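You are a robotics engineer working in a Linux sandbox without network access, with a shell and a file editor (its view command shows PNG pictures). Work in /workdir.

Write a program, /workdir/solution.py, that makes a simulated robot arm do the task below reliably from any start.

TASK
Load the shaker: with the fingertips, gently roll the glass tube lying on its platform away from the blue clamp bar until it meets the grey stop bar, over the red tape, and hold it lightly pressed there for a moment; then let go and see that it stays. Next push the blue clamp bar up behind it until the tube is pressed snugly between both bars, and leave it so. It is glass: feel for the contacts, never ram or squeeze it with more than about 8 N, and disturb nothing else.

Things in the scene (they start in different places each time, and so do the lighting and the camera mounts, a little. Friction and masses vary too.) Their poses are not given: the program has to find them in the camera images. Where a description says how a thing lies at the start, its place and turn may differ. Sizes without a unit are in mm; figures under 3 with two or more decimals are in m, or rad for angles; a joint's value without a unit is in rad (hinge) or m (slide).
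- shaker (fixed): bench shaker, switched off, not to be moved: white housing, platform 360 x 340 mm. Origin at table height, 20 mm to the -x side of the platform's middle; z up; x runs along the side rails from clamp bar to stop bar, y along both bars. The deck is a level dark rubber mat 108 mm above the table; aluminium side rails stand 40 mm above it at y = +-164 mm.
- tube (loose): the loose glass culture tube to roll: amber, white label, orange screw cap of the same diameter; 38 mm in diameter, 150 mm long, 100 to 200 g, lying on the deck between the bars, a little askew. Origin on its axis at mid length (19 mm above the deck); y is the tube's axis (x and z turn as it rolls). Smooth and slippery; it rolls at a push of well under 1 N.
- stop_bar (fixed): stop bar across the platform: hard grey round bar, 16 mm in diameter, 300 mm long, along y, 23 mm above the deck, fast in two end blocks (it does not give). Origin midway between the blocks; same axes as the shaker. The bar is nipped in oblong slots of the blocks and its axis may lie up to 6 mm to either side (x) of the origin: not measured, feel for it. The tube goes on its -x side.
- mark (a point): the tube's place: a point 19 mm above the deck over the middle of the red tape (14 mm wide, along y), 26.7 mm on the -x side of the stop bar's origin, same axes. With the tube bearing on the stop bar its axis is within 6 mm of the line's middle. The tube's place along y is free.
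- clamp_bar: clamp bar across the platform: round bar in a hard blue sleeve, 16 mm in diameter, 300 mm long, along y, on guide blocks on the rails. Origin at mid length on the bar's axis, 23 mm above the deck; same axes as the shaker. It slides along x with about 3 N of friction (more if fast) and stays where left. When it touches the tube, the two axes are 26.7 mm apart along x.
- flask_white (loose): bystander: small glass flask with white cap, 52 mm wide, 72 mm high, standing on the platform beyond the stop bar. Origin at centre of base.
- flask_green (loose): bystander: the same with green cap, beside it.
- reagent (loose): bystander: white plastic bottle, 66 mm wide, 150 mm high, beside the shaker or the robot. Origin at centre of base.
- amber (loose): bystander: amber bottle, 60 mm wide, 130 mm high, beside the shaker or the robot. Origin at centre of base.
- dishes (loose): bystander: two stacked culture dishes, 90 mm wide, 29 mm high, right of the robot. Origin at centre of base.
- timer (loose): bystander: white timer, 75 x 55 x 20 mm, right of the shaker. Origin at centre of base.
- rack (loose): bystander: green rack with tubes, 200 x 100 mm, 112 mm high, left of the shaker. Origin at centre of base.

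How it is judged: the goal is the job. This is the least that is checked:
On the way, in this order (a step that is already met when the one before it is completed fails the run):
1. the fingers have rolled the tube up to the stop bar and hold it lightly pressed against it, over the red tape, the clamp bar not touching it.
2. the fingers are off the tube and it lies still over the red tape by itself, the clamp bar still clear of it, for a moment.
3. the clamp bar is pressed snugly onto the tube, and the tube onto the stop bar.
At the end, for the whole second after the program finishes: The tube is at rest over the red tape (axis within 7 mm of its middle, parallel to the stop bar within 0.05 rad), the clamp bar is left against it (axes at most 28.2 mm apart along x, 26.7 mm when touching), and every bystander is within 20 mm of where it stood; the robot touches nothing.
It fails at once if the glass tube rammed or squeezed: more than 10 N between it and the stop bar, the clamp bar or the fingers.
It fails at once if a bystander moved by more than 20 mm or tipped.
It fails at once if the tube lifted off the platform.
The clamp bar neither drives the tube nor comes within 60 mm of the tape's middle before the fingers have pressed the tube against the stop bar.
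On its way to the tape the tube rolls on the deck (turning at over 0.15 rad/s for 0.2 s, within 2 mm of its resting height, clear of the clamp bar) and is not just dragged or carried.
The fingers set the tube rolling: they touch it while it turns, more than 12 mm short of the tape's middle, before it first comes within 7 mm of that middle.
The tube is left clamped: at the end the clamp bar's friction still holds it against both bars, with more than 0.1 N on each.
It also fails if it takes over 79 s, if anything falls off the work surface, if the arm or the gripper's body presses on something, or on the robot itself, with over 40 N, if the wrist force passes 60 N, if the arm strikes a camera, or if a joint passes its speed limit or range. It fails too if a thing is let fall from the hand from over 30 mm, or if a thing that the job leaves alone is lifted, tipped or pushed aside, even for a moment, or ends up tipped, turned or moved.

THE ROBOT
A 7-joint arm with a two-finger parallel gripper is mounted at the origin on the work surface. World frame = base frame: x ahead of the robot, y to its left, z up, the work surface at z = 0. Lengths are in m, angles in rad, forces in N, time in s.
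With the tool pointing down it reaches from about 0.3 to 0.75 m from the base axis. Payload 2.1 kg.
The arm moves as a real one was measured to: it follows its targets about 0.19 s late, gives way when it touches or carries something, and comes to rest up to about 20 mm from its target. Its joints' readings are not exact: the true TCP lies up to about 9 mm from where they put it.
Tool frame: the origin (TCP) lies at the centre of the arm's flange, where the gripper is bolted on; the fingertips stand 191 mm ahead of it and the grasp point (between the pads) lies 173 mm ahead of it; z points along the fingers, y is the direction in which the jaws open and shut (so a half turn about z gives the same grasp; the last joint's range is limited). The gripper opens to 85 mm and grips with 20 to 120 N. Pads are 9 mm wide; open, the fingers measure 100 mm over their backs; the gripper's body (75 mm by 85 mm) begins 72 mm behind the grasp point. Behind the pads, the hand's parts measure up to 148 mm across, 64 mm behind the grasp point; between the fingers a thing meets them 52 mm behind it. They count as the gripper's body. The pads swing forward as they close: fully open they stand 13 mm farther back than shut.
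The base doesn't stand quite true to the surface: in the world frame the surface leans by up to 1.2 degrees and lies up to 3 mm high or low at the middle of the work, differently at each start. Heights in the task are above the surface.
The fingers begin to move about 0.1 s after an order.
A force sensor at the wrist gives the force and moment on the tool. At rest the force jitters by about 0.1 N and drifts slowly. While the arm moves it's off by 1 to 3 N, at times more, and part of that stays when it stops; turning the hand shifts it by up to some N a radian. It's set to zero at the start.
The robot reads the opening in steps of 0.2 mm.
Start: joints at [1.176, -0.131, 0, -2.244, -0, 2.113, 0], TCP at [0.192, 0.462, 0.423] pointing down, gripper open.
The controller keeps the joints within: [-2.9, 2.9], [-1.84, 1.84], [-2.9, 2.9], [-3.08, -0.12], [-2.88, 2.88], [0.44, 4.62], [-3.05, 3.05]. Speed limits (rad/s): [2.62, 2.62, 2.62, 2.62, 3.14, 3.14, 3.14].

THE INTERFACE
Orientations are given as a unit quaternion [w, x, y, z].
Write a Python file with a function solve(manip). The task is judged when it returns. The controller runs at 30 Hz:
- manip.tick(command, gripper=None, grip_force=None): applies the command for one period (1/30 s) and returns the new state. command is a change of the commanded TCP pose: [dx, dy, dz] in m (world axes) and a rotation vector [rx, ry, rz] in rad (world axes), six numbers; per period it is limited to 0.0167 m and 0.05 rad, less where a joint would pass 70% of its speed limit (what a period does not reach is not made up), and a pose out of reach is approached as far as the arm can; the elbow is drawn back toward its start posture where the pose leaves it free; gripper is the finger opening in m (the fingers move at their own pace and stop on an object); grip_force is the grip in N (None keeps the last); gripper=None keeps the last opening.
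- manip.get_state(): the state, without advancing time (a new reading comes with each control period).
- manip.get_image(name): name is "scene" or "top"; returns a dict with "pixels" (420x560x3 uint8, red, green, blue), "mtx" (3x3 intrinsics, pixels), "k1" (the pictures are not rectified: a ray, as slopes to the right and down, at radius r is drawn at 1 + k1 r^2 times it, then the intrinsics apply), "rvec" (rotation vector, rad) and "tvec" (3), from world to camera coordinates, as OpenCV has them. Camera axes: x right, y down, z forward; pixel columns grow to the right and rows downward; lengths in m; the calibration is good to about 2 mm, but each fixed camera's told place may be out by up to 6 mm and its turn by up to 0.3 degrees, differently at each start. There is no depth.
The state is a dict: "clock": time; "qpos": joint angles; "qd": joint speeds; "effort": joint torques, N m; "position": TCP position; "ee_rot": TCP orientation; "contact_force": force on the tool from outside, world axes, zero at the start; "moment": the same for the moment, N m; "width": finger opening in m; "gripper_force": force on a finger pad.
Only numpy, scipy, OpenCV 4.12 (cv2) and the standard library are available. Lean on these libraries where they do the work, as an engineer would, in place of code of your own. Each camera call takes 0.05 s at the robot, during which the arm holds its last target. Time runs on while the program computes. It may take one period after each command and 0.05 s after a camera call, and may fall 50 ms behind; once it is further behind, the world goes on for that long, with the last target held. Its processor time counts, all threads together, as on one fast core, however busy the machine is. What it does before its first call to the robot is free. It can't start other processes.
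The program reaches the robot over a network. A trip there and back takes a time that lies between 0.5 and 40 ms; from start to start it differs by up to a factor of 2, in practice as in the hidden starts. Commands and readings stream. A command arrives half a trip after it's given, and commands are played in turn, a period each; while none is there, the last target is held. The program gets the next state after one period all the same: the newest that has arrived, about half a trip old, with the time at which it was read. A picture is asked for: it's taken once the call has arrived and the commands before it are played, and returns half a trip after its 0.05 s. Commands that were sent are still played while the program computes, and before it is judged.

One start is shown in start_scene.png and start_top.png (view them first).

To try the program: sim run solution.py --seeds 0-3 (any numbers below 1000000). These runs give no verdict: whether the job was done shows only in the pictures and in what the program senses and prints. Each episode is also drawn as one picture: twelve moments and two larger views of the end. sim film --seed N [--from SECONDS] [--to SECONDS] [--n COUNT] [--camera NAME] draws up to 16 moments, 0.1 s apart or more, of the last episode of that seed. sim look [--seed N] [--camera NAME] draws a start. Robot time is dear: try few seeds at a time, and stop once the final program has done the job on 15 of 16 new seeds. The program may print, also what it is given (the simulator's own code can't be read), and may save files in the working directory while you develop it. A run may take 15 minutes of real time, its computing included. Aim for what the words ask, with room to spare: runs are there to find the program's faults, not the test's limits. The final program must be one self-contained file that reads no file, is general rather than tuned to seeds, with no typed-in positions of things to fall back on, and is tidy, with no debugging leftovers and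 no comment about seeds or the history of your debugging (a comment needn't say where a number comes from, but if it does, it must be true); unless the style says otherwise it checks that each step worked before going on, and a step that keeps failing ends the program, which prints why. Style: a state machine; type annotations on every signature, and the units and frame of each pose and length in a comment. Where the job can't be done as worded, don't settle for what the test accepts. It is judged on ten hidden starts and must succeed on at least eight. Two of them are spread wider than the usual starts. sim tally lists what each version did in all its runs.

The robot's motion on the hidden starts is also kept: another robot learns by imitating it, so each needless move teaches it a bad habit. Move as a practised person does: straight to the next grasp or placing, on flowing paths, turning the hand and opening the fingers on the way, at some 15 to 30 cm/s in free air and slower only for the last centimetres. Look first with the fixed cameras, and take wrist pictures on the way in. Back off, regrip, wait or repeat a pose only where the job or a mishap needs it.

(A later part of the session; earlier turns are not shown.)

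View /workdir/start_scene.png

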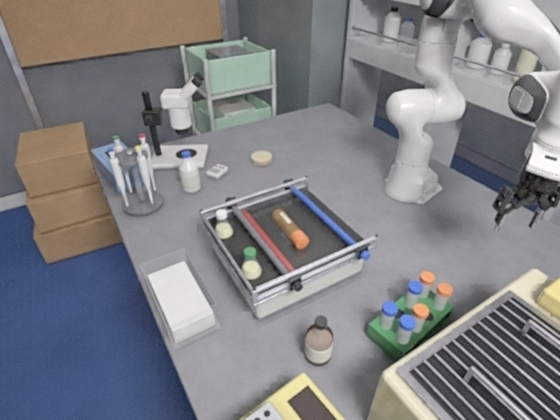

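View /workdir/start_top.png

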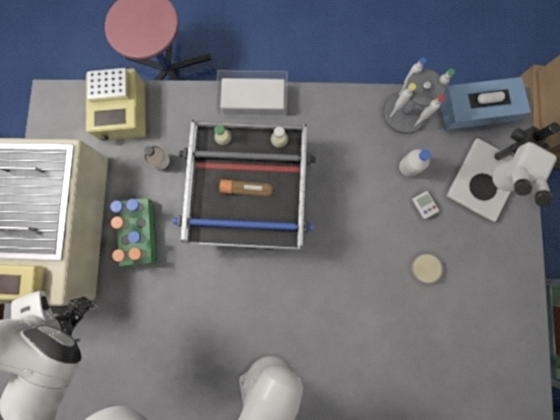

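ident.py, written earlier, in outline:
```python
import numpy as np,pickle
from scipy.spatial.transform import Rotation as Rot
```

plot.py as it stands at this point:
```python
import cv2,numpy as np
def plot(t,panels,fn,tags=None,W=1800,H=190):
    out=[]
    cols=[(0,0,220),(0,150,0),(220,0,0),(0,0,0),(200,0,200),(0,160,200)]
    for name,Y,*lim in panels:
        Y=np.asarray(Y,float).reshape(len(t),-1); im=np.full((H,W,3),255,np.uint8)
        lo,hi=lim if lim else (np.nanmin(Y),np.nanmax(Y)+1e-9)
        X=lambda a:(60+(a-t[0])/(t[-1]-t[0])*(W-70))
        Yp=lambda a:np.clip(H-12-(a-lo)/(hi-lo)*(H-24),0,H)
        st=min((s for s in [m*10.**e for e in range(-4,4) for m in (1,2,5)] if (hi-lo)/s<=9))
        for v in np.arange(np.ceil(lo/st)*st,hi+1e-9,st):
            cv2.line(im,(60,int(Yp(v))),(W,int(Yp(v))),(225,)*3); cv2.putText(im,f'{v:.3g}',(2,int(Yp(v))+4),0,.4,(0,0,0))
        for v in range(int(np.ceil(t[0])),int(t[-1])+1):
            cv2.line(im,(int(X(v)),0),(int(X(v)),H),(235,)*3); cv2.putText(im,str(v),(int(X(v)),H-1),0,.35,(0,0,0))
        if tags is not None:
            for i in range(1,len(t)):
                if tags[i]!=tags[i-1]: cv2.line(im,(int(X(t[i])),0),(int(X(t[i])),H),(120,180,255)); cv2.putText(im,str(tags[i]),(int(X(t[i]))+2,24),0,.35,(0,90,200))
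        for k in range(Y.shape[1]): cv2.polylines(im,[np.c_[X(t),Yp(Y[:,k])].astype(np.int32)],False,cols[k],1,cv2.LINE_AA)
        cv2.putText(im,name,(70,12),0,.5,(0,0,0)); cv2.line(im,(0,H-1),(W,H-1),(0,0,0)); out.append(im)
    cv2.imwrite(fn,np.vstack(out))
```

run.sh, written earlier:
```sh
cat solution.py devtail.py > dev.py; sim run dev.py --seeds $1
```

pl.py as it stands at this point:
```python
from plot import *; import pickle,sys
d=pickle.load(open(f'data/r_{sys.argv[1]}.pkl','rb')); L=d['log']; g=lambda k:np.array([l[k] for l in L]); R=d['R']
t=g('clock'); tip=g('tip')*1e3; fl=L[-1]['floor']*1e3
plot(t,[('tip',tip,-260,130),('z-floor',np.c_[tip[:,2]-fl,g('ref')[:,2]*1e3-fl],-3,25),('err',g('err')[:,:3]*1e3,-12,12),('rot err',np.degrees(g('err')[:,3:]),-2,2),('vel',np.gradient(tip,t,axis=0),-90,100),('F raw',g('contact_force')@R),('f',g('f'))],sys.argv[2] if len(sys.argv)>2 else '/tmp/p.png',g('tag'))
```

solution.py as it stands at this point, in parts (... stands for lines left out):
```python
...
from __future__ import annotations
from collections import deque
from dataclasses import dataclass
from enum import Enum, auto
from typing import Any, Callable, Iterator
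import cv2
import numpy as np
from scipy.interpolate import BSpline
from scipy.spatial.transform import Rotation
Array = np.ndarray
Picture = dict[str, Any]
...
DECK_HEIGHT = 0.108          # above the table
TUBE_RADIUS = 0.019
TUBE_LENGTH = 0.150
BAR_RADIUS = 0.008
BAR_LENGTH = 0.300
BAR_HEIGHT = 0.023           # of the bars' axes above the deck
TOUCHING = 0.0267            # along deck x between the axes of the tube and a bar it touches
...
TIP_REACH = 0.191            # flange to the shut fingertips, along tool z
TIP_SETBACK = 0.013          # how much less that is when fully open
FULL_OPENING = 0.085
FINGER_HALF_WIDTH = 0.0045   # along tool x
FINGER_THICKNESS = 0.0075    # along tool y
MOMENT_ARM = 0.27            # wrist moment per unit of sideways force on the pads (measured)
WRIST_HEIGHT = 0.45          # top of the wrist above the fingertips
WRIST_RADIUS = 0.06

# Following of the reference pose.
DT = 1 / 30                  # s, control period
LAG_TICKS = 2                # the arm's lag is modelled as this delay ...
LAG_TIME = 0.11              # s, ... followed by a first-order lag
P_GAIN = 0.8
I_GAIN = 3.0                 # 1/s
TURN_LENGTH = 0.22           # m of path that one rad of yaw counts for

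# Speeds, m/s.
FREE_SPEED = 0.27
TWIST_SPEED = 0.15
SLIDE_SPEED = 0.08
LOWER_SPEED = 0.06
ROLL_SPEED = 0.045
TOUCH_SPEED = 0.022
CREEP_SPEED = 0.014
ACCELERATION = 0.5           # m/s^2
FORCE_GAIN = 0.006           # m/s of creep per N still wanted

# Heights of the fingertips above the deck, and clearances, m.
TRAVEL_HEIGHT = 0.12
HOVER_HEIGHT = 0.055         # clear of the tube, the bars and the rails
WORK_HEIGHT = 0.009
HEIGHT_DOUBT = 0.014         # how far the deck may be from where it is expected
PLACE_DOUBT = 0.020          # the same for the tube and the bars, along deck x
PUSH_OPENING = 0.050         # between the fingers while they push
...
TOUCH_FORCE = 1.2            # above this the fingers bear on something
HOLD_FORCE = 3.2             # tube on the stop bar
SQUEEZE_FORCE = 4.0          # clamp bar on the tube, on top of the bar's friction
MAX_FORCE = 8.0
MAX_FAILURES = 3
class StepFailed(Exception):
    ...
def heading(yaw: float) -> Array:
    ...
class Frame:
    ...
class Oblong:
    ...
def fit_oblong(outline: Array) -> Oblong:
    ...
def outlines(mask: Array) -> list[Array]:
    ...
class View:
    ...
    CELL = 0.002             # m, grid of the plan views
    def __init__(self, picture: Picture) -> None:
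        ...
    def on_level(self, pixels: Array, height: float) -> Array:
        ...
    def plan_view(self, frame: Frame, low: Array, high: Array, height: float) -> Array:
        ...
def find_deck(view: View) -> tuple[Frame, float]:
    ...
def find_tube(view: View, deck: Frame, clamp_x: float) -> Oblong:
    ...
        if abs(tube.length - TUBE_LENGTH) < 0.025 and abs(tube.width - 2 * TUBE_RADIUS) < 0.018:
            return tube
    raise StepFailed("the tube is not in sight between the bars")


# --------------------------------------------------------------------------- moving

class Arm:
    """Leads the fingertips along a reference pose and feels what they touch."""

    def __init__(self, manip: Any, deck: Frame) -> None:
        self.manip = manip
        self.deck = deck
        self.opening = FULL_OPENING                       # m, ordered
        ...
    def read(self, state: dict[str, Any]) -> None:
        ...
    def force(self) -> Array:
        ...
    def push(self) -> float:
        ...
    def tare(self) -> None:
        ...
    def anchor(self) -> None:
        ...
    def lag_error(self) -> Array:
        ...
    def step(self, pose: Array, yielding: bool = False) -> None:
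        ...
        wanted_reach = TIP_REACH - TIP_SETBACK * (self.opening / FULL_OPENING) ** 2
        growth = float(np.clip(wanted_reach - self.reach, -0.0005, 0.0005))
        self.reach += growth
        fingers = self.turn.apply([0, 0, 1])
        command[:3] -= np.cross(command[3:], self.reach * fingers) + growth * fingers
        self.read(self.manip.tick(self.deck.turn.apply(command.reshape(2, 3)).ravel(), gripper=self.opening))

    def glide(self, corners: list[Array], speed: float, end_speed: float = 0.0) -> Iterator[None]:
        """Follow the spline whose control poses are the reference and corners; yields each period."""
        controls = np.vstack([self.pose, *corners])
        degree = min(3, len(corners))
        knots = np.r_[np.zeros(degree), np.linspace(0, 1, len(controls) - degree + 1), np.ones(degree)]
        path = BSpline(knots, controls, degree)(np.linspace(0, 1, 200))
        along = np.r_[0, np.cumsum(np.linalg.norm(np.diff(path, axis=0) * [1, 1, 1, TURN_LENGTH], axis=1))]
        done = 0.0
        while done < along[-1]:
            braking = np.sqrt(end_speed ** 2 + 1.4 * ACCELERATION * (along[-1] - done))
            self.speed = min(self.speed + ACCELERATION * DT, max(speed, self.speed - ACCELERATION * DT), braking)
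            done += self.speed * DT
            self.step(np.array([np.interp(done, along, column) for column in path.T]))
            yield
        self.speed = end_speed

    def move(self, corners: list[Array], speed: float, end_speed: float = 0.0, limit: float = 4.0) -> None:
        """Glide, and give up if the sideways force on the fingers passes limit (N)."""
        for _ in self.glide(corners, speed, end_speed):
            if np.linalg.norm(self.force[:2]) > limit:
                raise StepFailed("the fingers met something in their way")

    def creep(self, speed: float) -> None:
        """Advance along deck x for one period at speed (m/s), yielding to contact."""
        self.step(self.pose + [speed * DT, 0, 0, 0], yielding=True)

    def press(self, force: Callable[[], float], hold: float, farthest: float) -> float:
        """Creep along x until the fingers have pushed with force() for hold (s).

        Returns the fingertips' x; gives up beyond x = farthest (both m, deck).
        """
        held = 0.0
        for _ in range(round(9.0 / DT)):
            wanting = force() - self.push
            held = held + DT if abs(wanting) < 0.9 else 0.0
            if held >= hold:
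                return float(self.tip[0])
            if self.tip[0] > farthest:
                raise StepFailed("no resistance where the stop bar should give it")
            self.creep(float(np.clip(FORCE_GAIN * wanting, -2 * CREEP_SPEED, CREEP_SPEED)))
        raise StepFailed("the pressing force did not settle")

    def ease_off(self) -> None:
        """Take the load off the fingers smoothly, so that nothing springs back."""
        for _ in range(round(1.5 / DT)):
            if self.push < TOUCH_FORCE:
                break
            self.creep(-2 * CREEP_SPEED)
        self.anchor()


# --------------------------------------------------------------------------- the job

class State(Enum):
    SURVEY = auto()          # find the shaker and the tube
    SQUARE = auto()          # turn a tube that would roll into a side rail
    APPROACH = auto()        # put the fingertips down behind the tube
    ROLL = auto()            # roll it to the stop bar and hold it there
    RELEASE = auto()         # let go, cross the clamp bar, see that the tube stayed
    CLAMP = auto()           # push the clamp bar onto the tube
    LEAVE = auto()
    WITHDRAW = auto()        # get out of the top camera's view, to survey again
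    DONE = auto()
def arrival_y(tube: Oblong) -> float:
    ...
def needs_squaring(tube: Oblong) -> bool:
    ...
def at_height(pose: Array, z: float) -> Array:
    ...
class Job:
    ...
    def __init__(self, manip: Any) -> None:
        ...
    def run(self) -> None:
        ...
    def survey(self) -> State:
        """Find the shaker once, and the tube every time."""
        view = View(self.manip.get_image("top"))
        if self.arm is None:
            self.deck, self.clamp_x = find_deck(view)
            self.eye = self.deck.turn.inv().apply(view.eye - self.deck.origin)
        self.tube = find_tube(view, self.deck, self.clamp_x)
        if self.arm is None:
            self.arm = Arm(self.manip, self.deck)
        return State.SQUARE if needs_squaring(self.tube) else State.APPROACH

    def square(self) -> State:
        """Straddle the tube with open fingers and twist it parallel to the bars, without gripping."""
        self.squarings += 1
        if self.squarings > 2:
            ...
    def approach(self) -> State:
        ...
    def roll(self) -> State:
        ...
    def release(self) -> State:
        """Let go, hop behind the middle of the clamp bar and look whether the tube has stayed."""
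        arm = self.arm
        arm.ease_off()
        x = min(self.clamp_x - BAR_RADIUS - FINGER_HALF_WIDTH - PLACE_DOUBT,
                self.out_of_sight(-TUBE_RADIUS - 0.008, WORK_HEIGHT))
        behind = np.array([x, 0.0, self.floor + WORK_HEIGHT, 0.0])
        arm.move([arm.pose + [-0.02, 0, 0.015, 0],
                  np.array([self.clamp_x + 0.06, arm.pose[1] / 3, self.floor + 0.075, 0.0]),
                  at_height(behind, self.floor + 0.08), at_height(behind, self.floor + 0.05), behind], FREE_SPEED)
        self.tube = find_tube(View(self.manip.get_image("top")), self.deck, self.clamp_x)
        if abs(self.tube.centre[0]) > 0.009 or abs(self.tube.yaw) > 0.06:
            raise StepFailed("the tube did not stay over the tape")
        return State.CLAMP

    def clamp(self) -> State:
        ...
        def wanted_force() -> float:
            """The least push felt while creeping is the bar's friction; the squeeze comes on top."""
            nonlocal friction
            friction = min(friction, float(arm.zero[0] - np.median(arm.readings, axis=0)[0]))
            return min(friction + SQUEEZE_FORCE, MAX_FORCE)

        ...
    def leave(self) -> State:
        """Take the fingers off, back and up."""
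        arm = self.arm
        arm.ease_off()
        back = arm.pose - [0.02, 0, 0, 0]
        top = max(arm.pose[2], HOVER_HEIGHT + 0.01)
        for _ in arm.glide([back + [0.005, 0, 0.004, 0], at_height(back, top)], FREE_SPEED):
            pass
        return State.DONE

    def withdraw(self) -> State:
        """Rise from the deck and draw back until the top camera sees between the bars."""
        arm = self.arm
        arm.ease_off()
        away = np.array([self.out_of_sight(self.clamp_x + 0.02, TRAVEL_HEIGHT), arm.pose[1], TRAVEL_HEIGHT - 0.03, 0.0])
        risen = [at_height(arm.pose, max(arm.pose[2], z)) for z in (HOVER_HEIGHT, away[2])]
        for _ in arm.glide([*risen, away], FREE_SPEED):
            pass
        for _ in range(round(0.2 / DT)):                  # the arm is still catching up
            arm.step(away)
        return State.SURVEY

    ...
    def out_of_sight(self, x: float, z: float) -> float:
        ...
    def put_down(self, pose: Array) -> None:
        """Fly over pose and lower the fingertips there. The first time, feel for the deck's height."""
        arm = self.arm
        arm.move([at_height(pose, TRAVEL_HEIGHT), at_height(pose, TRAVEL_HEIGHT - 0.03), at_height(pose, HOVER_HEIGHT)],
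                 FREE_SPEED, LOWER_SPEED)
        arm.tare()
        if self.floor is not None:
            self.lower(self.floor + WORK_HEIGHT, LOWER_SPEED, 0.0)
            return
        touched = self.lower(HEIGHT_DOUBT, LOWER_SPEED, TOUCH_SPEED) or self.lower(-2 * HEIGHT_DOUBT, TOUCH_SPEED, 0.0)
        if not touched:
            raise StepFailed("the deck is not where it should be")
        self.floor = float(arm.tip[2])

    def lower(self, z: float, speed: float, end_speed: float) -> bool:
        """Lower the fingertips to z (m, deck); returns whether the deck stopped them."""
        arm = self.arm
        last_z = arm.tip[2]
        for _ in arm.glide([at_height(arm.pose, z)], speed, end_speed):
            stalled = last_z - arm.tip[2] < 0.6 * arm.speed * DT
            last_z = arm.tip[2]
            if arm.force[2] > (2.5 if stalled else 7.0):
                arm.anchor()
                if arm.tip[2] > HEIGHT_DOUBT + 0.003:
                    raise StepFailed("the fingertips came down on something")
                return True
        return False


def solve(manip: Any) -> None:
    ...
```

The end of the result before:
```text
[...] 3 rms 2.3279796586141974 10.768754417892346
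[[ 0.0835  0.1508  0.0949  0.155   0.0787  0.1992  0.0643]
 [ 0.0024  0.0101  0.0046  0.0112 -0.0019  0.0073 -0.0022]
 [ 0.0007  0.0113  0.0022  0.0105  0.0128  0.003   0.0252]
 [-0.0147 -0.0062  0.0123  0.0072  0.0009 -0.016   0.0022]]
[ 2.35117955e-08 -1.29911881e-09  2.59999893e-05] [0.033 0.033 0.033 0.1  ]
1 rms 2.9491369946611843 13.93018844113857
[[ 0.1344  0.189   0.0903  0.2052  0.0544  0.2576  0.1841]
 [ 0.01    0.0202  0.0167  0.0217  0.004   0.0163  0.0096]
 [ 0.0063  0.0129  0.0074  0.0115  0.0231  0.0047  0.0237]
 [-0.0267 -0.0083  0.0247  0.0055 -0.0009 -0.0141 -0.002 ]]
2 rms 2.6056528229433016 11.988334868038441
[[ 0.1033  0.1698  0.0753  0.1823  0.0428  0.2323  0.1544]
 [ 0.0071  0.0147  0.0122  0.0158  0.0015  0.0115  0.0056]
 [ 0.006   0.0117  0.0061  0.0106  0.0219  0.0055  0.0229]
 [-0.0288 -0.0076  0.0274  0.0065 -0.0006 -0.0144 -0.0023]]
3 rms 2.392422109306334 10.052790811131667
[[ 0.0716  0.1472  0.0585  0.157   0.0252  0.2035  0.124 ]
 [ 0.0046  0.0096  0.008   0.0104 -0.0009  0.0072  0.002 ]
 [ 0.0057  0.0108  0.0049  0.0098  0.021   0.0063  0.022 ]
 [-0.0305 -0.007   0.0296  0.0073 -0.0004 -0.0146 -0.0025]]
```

```bash
cd /workdir; python3 - <<'E'
s=open('solution.py').read()
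a=s.index('# Following of the reference pose.'); b=s.index('# Speeds, m/s.')
s=s[:a]+'''# The arm's links as modified Denavit-Hartenberg rows: a (m), d (m), alpha (rad).
LINKS = np.array([[0, 0.333, 0], [0, 0, -np.pi / 2], [0, 0.316, np.pi / 2], [0.0825, 0, np.pi / 2],
                  [-0.0825, 0.384, -np.pi / 2], [0, 0, np.pi / 2], [0.088, 0.107, np.pi / 2]])

# Following of the reference pose. The lag and the friction were fitted to recorded motion.
DT = 1 / 30                  # s, control period
LAG_TIME = 0.185             # s
LAG_INERTIA = 0.015          # s^2
FRICTION_LAG = np.array([0.003, 0.011, 0.003, 0.0105, 0.012, 0.004, 0.020])    # rad, per joint
REVERSAL = 0.003             # rad of joint travel in which the allowance for friction swings by its size
TRIM_GAIN = 1.6              # 1/s
FADE_TIME = 0.13             # s, in which a contact's load is let go
TURN_LENGTH = 0.22           # m of path that one rad of yaw counts for

'''+s[b:]
a=s.index('class Arm:'); b=s.index('    def glide(')
s=s[:a]+'''def jacobian(joints: Array, reach: float) -> Array:
    """From joint speeds to the twist (world axes) of the point reach (m) ahead of the flange."""
    link = np.eye(4)
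    axes, points = np.zeros((7, 3)), np.zeros((7, 3))
    for i, ((a, d, alpha), angle) in enumerate(zip(LINKS, joints)):
        ca, sa, c, s = np.cos(alpha), np.sin(alpha), np.cos(angle), np.sin(angle)
        link = link @ [[c, -s, 0, a], [s * ca, c * ca, -sa, -d * sa], [s * sa, c * sa, ca, d * ca], [0, 0, 0, 1]]
        axes[i], points[i] = link[:3, 2], link[:3, 3]
    return np.vstack([np.cross(axes, points[-1] + reach * axes[-1] - points).T, axes.T])


def pointing_down(yaw: float) -> Rotation:
    """The hand's orientation in the deck frame at yaw."""
    return Rotation.from_euler("xz", [np.pi, yaw])


class Arm:
    """Leads the fingertips along a reference pose and feels what they touch.

    The arm's target is the reference plus offsets, each [x, y, z] in m and a rotation
    vector in rad, deck axes: an allowance for the joints' friction, a trim learnt
    in free air, the strain of pushing a load, and what is fading out after a contact.
    """

    def __init__(self, manip: Any, deck: Frame) -> None:
        self.manip = manip
        self.deck = deck
        self.opening = FULL_OPENING                       # m, ordered
        self.reach = TIP_REACH - TIP_SETBACK              # m, flange to fingertips as modelled
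        self.readings: deque[Array] = deque(maxlen=6)     # [force x, y, z] rows, N, deck
        self.zero = np.zeros(3)                           # N, deck
        self.dragging = np.zeros(7)                       # -1 to 1: the way each joint last went
        self.allowance = np.zeros(6)
        self.trim = np.zeros(6)
        self.read(manip.get_state())
        self.target_turn = self.turn                      # deck
        self.target_flange = self.tip - self.turn.apply([0, 0, self.reach])       # m, deck
        self.anchor()

    def read(self, state: dict[str, Any]) -> None:
        """Take in a state. Sideways forces come from the moment, which is quiet while the arm moves."""
        to_deck = self.deck.turn.inv()
        self.joints = np.asarray(state["qpos"])
        self.turn = to_deck * Rotation.from_quat(np.roll(state["ee_rot"], -1))    # deck
        self.tip = to_deck.apply(state["position"] - self.deck.origin) + self.turn.apply([0, 0, self.reach])
        moment = to_deck.apply(state["moment"])
        self.readings.append(np.array([-moment[1] / MOMENT_ARM, moment[0] / MOMENT_ARM, state["contact_force"][2]]))

    @property
    def force(self) -> Array:
        """The force on the fingers since the last tare, N, deck."""
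        return self.readings[-1] - self.zero

    @property
    def push(self) -> float:
        """How hard the fingers push along deck x, N."""
        return float(-self.force[0])

    @property
    def steady_push(self) -> float:
        """The same over the last few periods."""
        return float(self.zero[0] - np.median(self.readings, axis=0)[0])

    def tare(self) -> None:
        """Take the latest readings as no contact."""
        self.zero = np.median(self.readings, axis=0)

    def anchor(self) -> None:
        """Restart the reference from where the hand is, letting any load on it fade out."""
        across = self.turn.apply([1, 0, 0])
        self.pose = np.r_[self.tip, np.arctan2(across[1], across[0])]     # the reference
        self.speed = 0.0                                  # m/s, of the reference
        self.expected = self.pose.copy()                  # the pose of a lagging, frictionless arm ...
        self.expected_rate = np.zeros(4)                  # ... and its change per s
        self.strain = np.zeros(6)
        ahead = np.r_[self.target_flange + self.target_turn.apply([0, 0, self.reach]) - self.tip,
                      (self.target_turn * pointing_down(self.pose[3]).inv()).as_rotvec()]
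        self.fading = ahead - self.allowance - self.trim

    def expect(self) -> None:
        """Advance the model of the lagging arm by one period."""
        self.expected_rate += DT * (self.pose - self.expected - LAG_TIME * self.expected_rate) / LAG_INERTIA
        self.expected += DT * self.expected_rate

    def step(self, pose: Array, yielding: bool = False) -> None:
        """Move the reference to pose in one period. While yielding, errors along x are left alone."""
        self.error = np.r_[self.expected[:3] - self.tip, (pointing_down(self.expected[3]) * self.turn.inv()).as_rotvec()]
        correction = TRIM_GAIN * DT * self.error
        if yielding:
            correction[0] = 0.0
        if self.push > TOUCH_FORCE:
            self.strain[0] += correction[0]
        else:
            self.trim += correction
        if not yielding:
            to_deck = np.kron(np.eye(2), self.deck.turn.inv().as_matrix())
            effect = to_deck @ jacobian(self.joints, self.reach)
            travel = np.linalg.pinv(effect)[:, [0, 1, 2, 5]] @ (pose - self.pose)
            self.dragging = np.clip(self.dragging + travel / REVERSAL, -1, 1)
            self.allowance += 0.5 * (effect @ (FRICTION_LAG * self.dragging) - self.allowance)
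        self.fading *= np.exp(-DT / FADE_TIME)
        self.pose = pose
        self.expect()

        wanted_reach = TIP_REACH - TIP_SETBACK * (self.opening / FULL_OPENING) ** 2
        self.reach += float(np.clip(wanted_reach - self.reach, -0.0005, 0.0005))
        offset = self.allowance + self.trim + self.strain + self.fading
        turn = Rotation.from_rotvec(offset[3:]) * pointing_down(pose[3])
        flange = pose[:3] + offset[:3] - turn.apply([0, 0, self.reach])
        change = np.array([flange - self.target_flange, (turn * self.target_turn.inv()).as_rotvec()])
        change /= max(1.0, np.linalg.norm(change[0]) / 0.016, np.linalg.norm(change[1]) / 0.048)   # a period's limits
        self.target_flange = self.target_flange + change[0]
        self.target_turn = Rotation.from_rotvec(change[1]) * self.target_turn
        self.read(self.manip.tick(self.deck.turn.apply(change).ravel(), gripper=self.opening))

    def rest(self, time: float) -> None:
        """Keep the reference where it is for time (s)."""
        for _ in range(round(time / DT)):
            self.step(self.pose)

    def look(self) -> View:
        """A picture from the top camera; the arm runs on toward its target meanwhile."""
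        picture = self.manip.get_image("top")
        self.expect()
        self.expect()
        return View(picture)

'''+s[b:]
a=s.index('    def creep('); b=s.index('    def press(')
s=s[:a]+s[b:]
s=s.replace('''            self.creep(float(np.clip(FORCE_GAIN * wanting, -2 * CREEP_SPEED, CREEP_SPEED)))
''','''            speed = np.clip(FORCE_GAIN * wanting, -2 * CREEP_SPEED, CREEP_SPEED)
            self.step(self.pose + [speed * DT, 0, 0, 0], yielding=True)
''')
a=s.index('    def ease_off('); b=s.index('# --------------------------------------------------------------------------- the job')
s=s[:a].rstrip()+'\n\n\n'+s[b:]
s=s.replace('arm.ease_off()','arm.anchor()')
s=s.replace('float(arm.zero[0] - np.median(arm.readings, axis=0)[0]))','arm.steady_push)')
s=s.replace('find_tube(View(self.manip.get_image("top")), self.deck, self.clamp_x)','find_tube(arm.look(), self.deck, self.clamp_x)')
s=s.replace('''        for _ in range(round(0.2 / DT)):                  # the arm is still catching up
            arm.step(away)
''','''        arm.rest(LAG_TIME)
''')
s=s.replace('''        view = View(self.manip.get_image("top"))
        if self.arm is None:
            self.deck, self.clamp_x = find_deck(view)
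            self.eye = self.deck.turn.inv().apply(view.eye - self.deck.origin)
        self.tube = find_tube(view, self.deck, self.clamp_x)
        if self.arm is None:
            self.arm = Arm(self.manip, self.deck)
''','''        if self.arm is None:
            view = View(self.manip.get_image("top"))
            self.deck, self.clamp_x = find_deck(view)
            self.eye = self.deck.turn.inv().apply(view.eye - self.deck.origin)
            self.tube = find_tube(view, self.deck, self.clamp_x)
            self.arm = Arm(self.manip, self.deck)
        else:
            self.tube = find_tube(self.arm.look(), self.deck, self.clamp_x)
''')
s=s.replace('''FREE_SPEED)
        self.tube = find_tube(arm.look()''','''FREE_SPEED,
                 limit=MAX_FORCE)
        self.tube = find_tube(arm.look()''')
open('solution.py','w').write(s)
E
cat > fake.py <<'E'
import numpy as np,sys,time
from ident import *; import solution as S; from plot import plot
class Fake:
    def __init__(s,k=1):
        s.q0=np.array([1.176,-0.131,0,-2.244,0,2.113,0]); s.q=s.q0.copy(); s.qc=s.q0.copy(); s.qd=np.zeros(7); s.t=0; s.buf=[s.qc]*1; s.k=k; s.log=[]
    def get_state(s):
        T,_=fk(s.q); return dict(qpos=s.q.copy(),position=T[:3,3],ee_rot=np.roll(Rot.from_matrix(T[:3,:3]).as_quat(),1),moment=np.zeros(3),contact_force=np.zeros(3),clock=s.t)
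    def tick(s,c,gripper=None):
        T,J=fk(s.qc); Tp=T[:3,3]+c[:3]; TR=Rot.from_rotvec(c[3:])*Rot.from_matrix(T[:3,:3]); qc=s.qc+(np.eye(7)-np.linalg.pinv(J)@J)@(s.q0-s.qc)*.03
        for _ in range(2):
            T,J=fk(qc); qc=qc+np.linalg.pinv(J)@np.r_[Tp-T[:3,3],(TR*Rot.from_matrix(T[:3,:3]).inv()).as_rotvec()]
        s.qc=qc; s.buf.append(qc); u=s.buf.pop(0)
        a=np.array([.11,.17,.11,.18,.08,.22,.12]); b=np.array([.007,.015,.009,.016,.002,.0115,.004]); d=s.k*np.array([.003,.012,.004,.011,.018,.004,.024])
        for _ in range(10):
            h=1/300; v=(b*s.qd+h*(u-s.q))/(b+h*a); s.qd=np.sign(v)*np.maximum(np.abs(v)-h*d/(b+h*a),0); s.q=s.q+h*s.qd
        s.t+=1/30
        if hasattr(s,'arm'): s.log.append((s.t,s.arm.tip.copy(),s.arm.error.copy(),s.arm.pose.copy()))
        return s.get_state()
def run(k=1,draw=False):
    m=Fake(k); A=m.arm=S.Arm(m,S.Frame(np.array([.63,-.1,.108]),Rot.from_euler('z',-.2))); A.opening=.05; h=S.at_height
    p=np.array([-.14,0,0,.3]); A.move([h(p,.12),h(p,.09),h(p,.055)],.27,.06); A.move([h(p,.014)],.06,.022); A.move([h(p,-.004)],.022,.022); A.anchor()
    st=h(A.pose,.009); near=np.array([-.043,.04,.009,0]); A.move([st,st+.1*(near-st),near],.045,.014)
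    for _ in range(40): A.step(A.pose+[.014/30,0,0,0],True)
    A.rest(.5); A.anchor(); b=np.array([-.225,0,.009,0])
    A.move([A.pose+[-.02,0,.015,0],np.array([-.13,.01,.075,0]),h(b,.08),h(b,.05),b],.27); A.move([np.array([-.05,0,.009,0])],.08,.014)
    t,tip,err,ref=[np.array(x) for x in zip(*m.log)]
    if draw: plot(t,[('z',np.c_[tip[:,2],ref[:,2]]*1e3,-8,30),('err',err[:,:3]*1e3,-12,12),('vel',np.gradient(tip,t,axis=0)*1e3,-100,100)],'/tmp/p.png')
    return np.round(np.sqrt((err[:,:3]**2).mean(0))*1e3,2),np.round(np.abs(err[:,:3]).max(0)*1e3,1)
if __name__=='__main__':
    for lt,li in ((.185,.015),(.185,.02),(.2,.018),(.21,.02),(.17,.015)):
        S.LAG_TIME,S.LAG_INERTIA=lt,li; print(lt,li,run())
    S.LAG_TIME,S.LAG_INERTIA=.185,.015
    for k in (.6,1.4): print(k,run(k))
    run(1,True)
E
python3 fake.py
```

View /tmp/p.png

```text
0.185 0.015 (array([5.03, 2.93, 2.32]), array([17.8,  8.5,  9.2]))
0.185 0.02 (array([4.72, 2.81, 1.79]), array([15.1,  8.5,  6.2]))
0.2 0.018 (array([4.39, 3.05, 2.13]), array([14.6,  9. ,  7.4]))
0.21 0.02 (array([4.09, 3.25, 2.14]), array([12.6,  9.3,  7.6]))
0.17 0.015 (array([5.64, 2.89, 2.36]), array([19.8,  8.5, 10. ]))
0.6 (array([4.85, 2.97, 2.47]), array([19.1,  9.1, 10.3]))
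1.4 (array([5.52, 3.08, 2.54]), array([16.7,  9.3,  9.5]))
```

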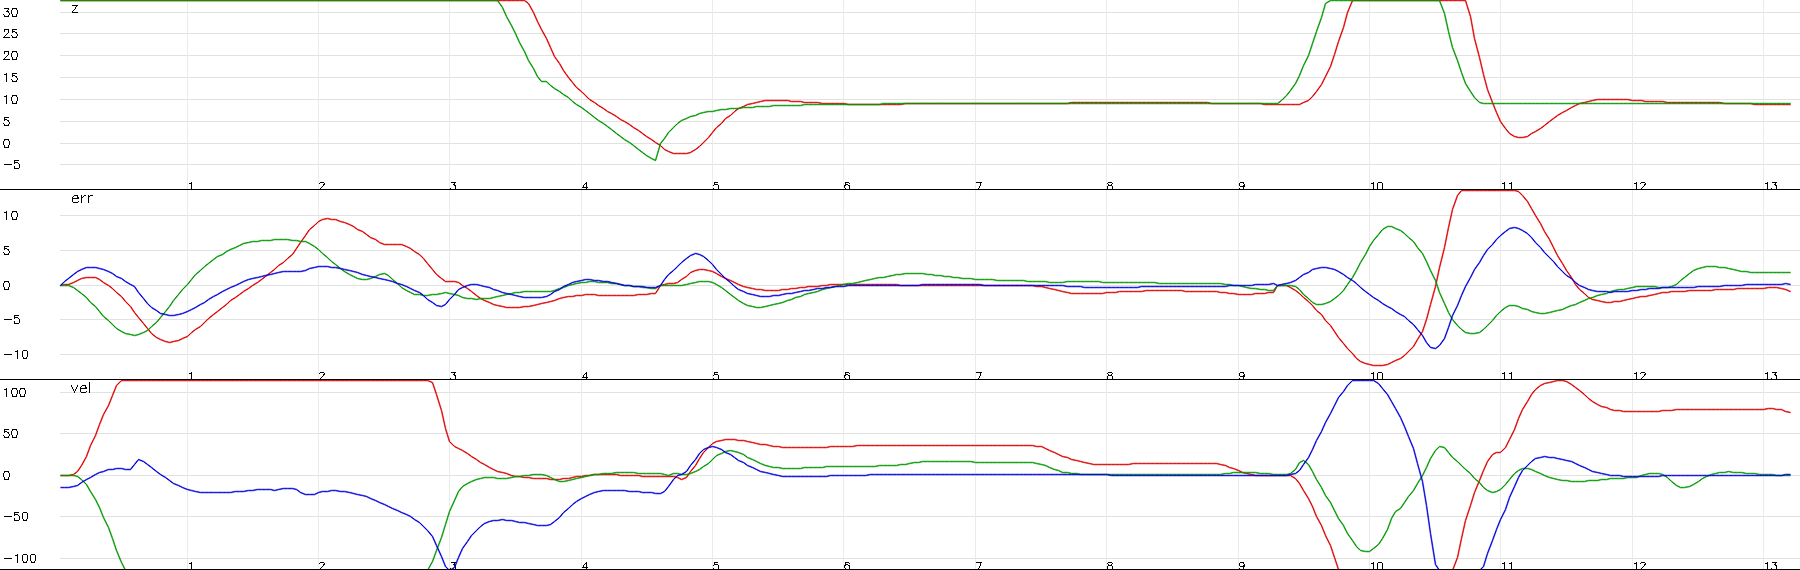

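```bash
cd /workdir; python3 - <<'E'
s=open('solution.py').read()
a=s.index('        along = np.r_[0, np.cumsum('); b=s.index('    def move(')
s=s[:a]+'''        legs = np.diff(path, axis=0) * [1, 1, 1, TURN_LENGTH]
        lengths = np.linalg.norm(legs, axis=1) + 1e-9
        along = np.r_[0, np.cumsum(lengths)]
        bend = np.linalg.norm(np.diff(legs / lengths[:, None], axis=0), axis=1) / lengths[1:] + 1e-9     # 1/m
        caps = np.r_[speed, np.minimum(speed, np.maximum(np.sqrt(CORNERING / bend), ROLL_SPEED)), end_speed]
        # Squares of the fastest speeds from which every later cap can be kept by braking.
        allowed = np.minimum.accumulate((caps ** 2 + 2 * BRAKING * along)[::-1])[::-1] - 2 * BRAKING * along
        done = 0.0
        while along[-1] - done > end_speed * DT:
            self.speed = min(self.speed + ACCELERATION * DT, np.sqrt(max(np.interp(done, along, allowed), 1e-6)))
            done += self.speed * DT
            self.step(np.array([np.interp(done, along, column) for column in path.T]))
            yield
        self.speed = end_speed

'''+s[b:]
s=s.replace('''ACCELERATION = 0.5           # m/s^2
''','''ACCELERATION = 0.6           # m/s^2
BRAKING = 0.3                # m/s^2
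CORNERING = 0.7              # m/s^2
''')
s=s.replace("correction = TRIM_GAIN * DT * self.error\n","correction = TRIM_GAIN * DT * self.error / (1 + (np.linalg.norm(self.expected_rate[:3]) / TRIM_SPEED) ** 2)\n")
s=s.replace("FADE_TIME =","TRIM_SPEED = 0.09            # m/s, above which errors are mostly lag and teach little\nFADE_TIME =")
s=s.replace("LAG_TIME = 0.185 ","LAG_TIME = 0.2   ").replace("LAG_INERTIA = 0.015","LAG_INERTIA = 0.020")
open('solution.py','w').write(s)
s=open('fake.py').read()
s=s[:s.index("if __name__")]+'''if __name__=='__main__':
    for k in (.6,1.4): print(k,run(k))
    print(run(1,True))
'''
open('fake.py','w').write(s)
E
python3 fake.py
```

View /tmp/p.png

```text
0.6 (array([4.48, 3.65, 1.94]), array([13.3, 11.2,  5.6]))
1.4 (array([4.68, 3.01, 1.9 ]), array([11.5,  7.4,  4.9]))
(array([4.34, 3.2 , 1.61]), array([12.1,  9.2,  5. ]))
```

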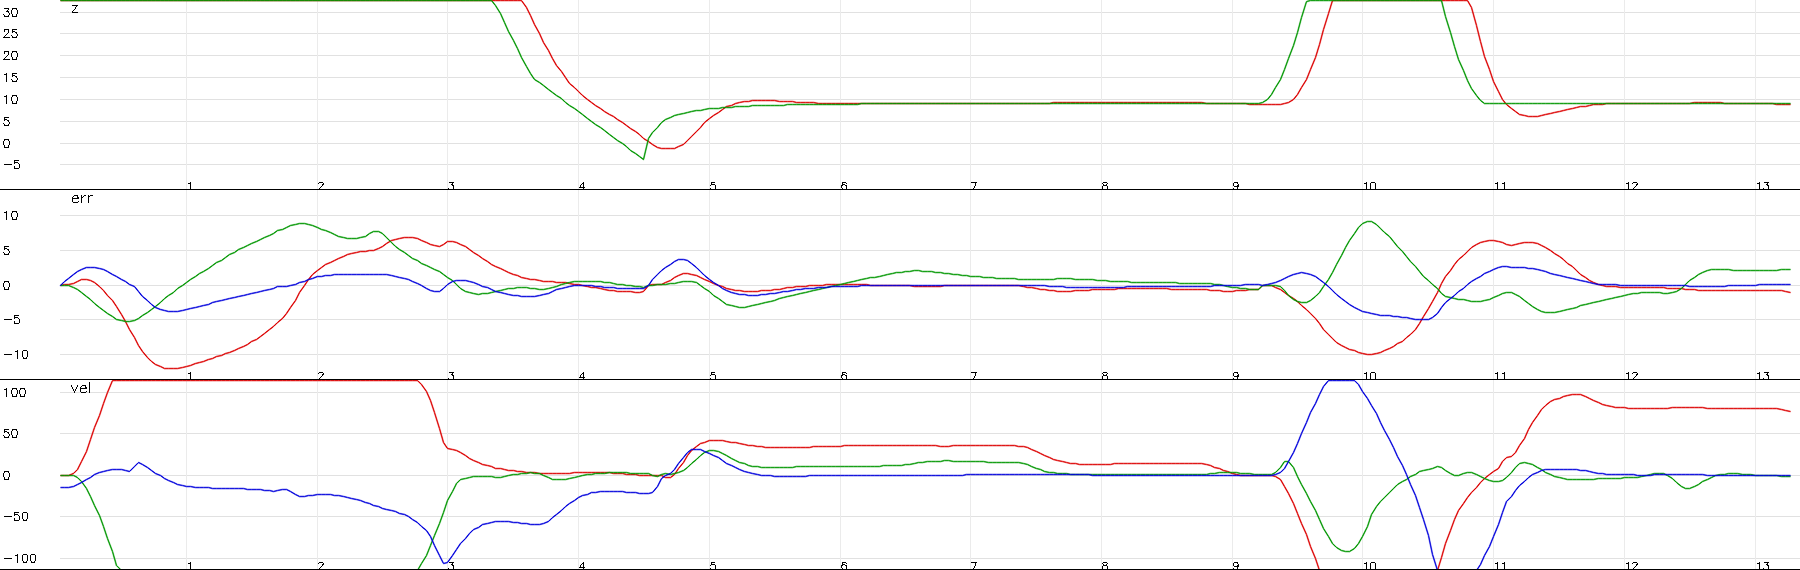

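```bash
cd /workdir; bash run.sh 0; bash run.sh 9; python3 pl.py 89c78 /tmp/p.png; h=$(ls -t data/r_* | head -1 | sed 's/.*r_//;s/.pkl//'); python3 pl.py $h /tmp/p2.png; sim film --seed 9 --from 2.5 --to 14 --n 16
```

View /tmp/p.png

View /tmp/p2.png

```text
seed 0: ran (17.92 s)
  peaks (forces smoothed over 0.04 s; joint_speed as a share of its limit): {'wrist_N': 9.56, 'joint_speed': 0.33}
  printed:
    The tube is clamped over the tape.
    89c78 start bar -190 tube -104 6 19 pred y 38 | floor 7.2 pressed -27.6 | seen -1.9 38 0.5
    roll peak 3.2 clamp fric 3.2 end 7.3 peak 7.3  dx 13.5 minz [np.float64(8.5), np.float64(8.5), np.float64(17.0), np.float64(15.9), np.float64(16.6)]
seed 0 drawn, picture: /workdir/pics/film_12_0.png
1 run
seed 9: ran (32.97 s)
  peaks (forces smoothed over 0.04 s; joint_speed as a share of its limit): {'wrist_N': 7.02, 'joint_speed': 0.36}
  printed:
    SQUARE failed: the fingers met something in their way
    RELEASE failed: the tube did not stay over the tape
    RELEASE failed: the tube did not stay over the tape
    Giving up after 3 failures.
    03635 start bar -196 tube -92 62 52 pred y 144 | floor 3.7 pressed -35.4 | seen -9.1 66 1.0
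seed 9 drawn, picture: /workdir/pics/film_13_9.png
1 run
picture: /workdir/pics/part_0_9.png
```

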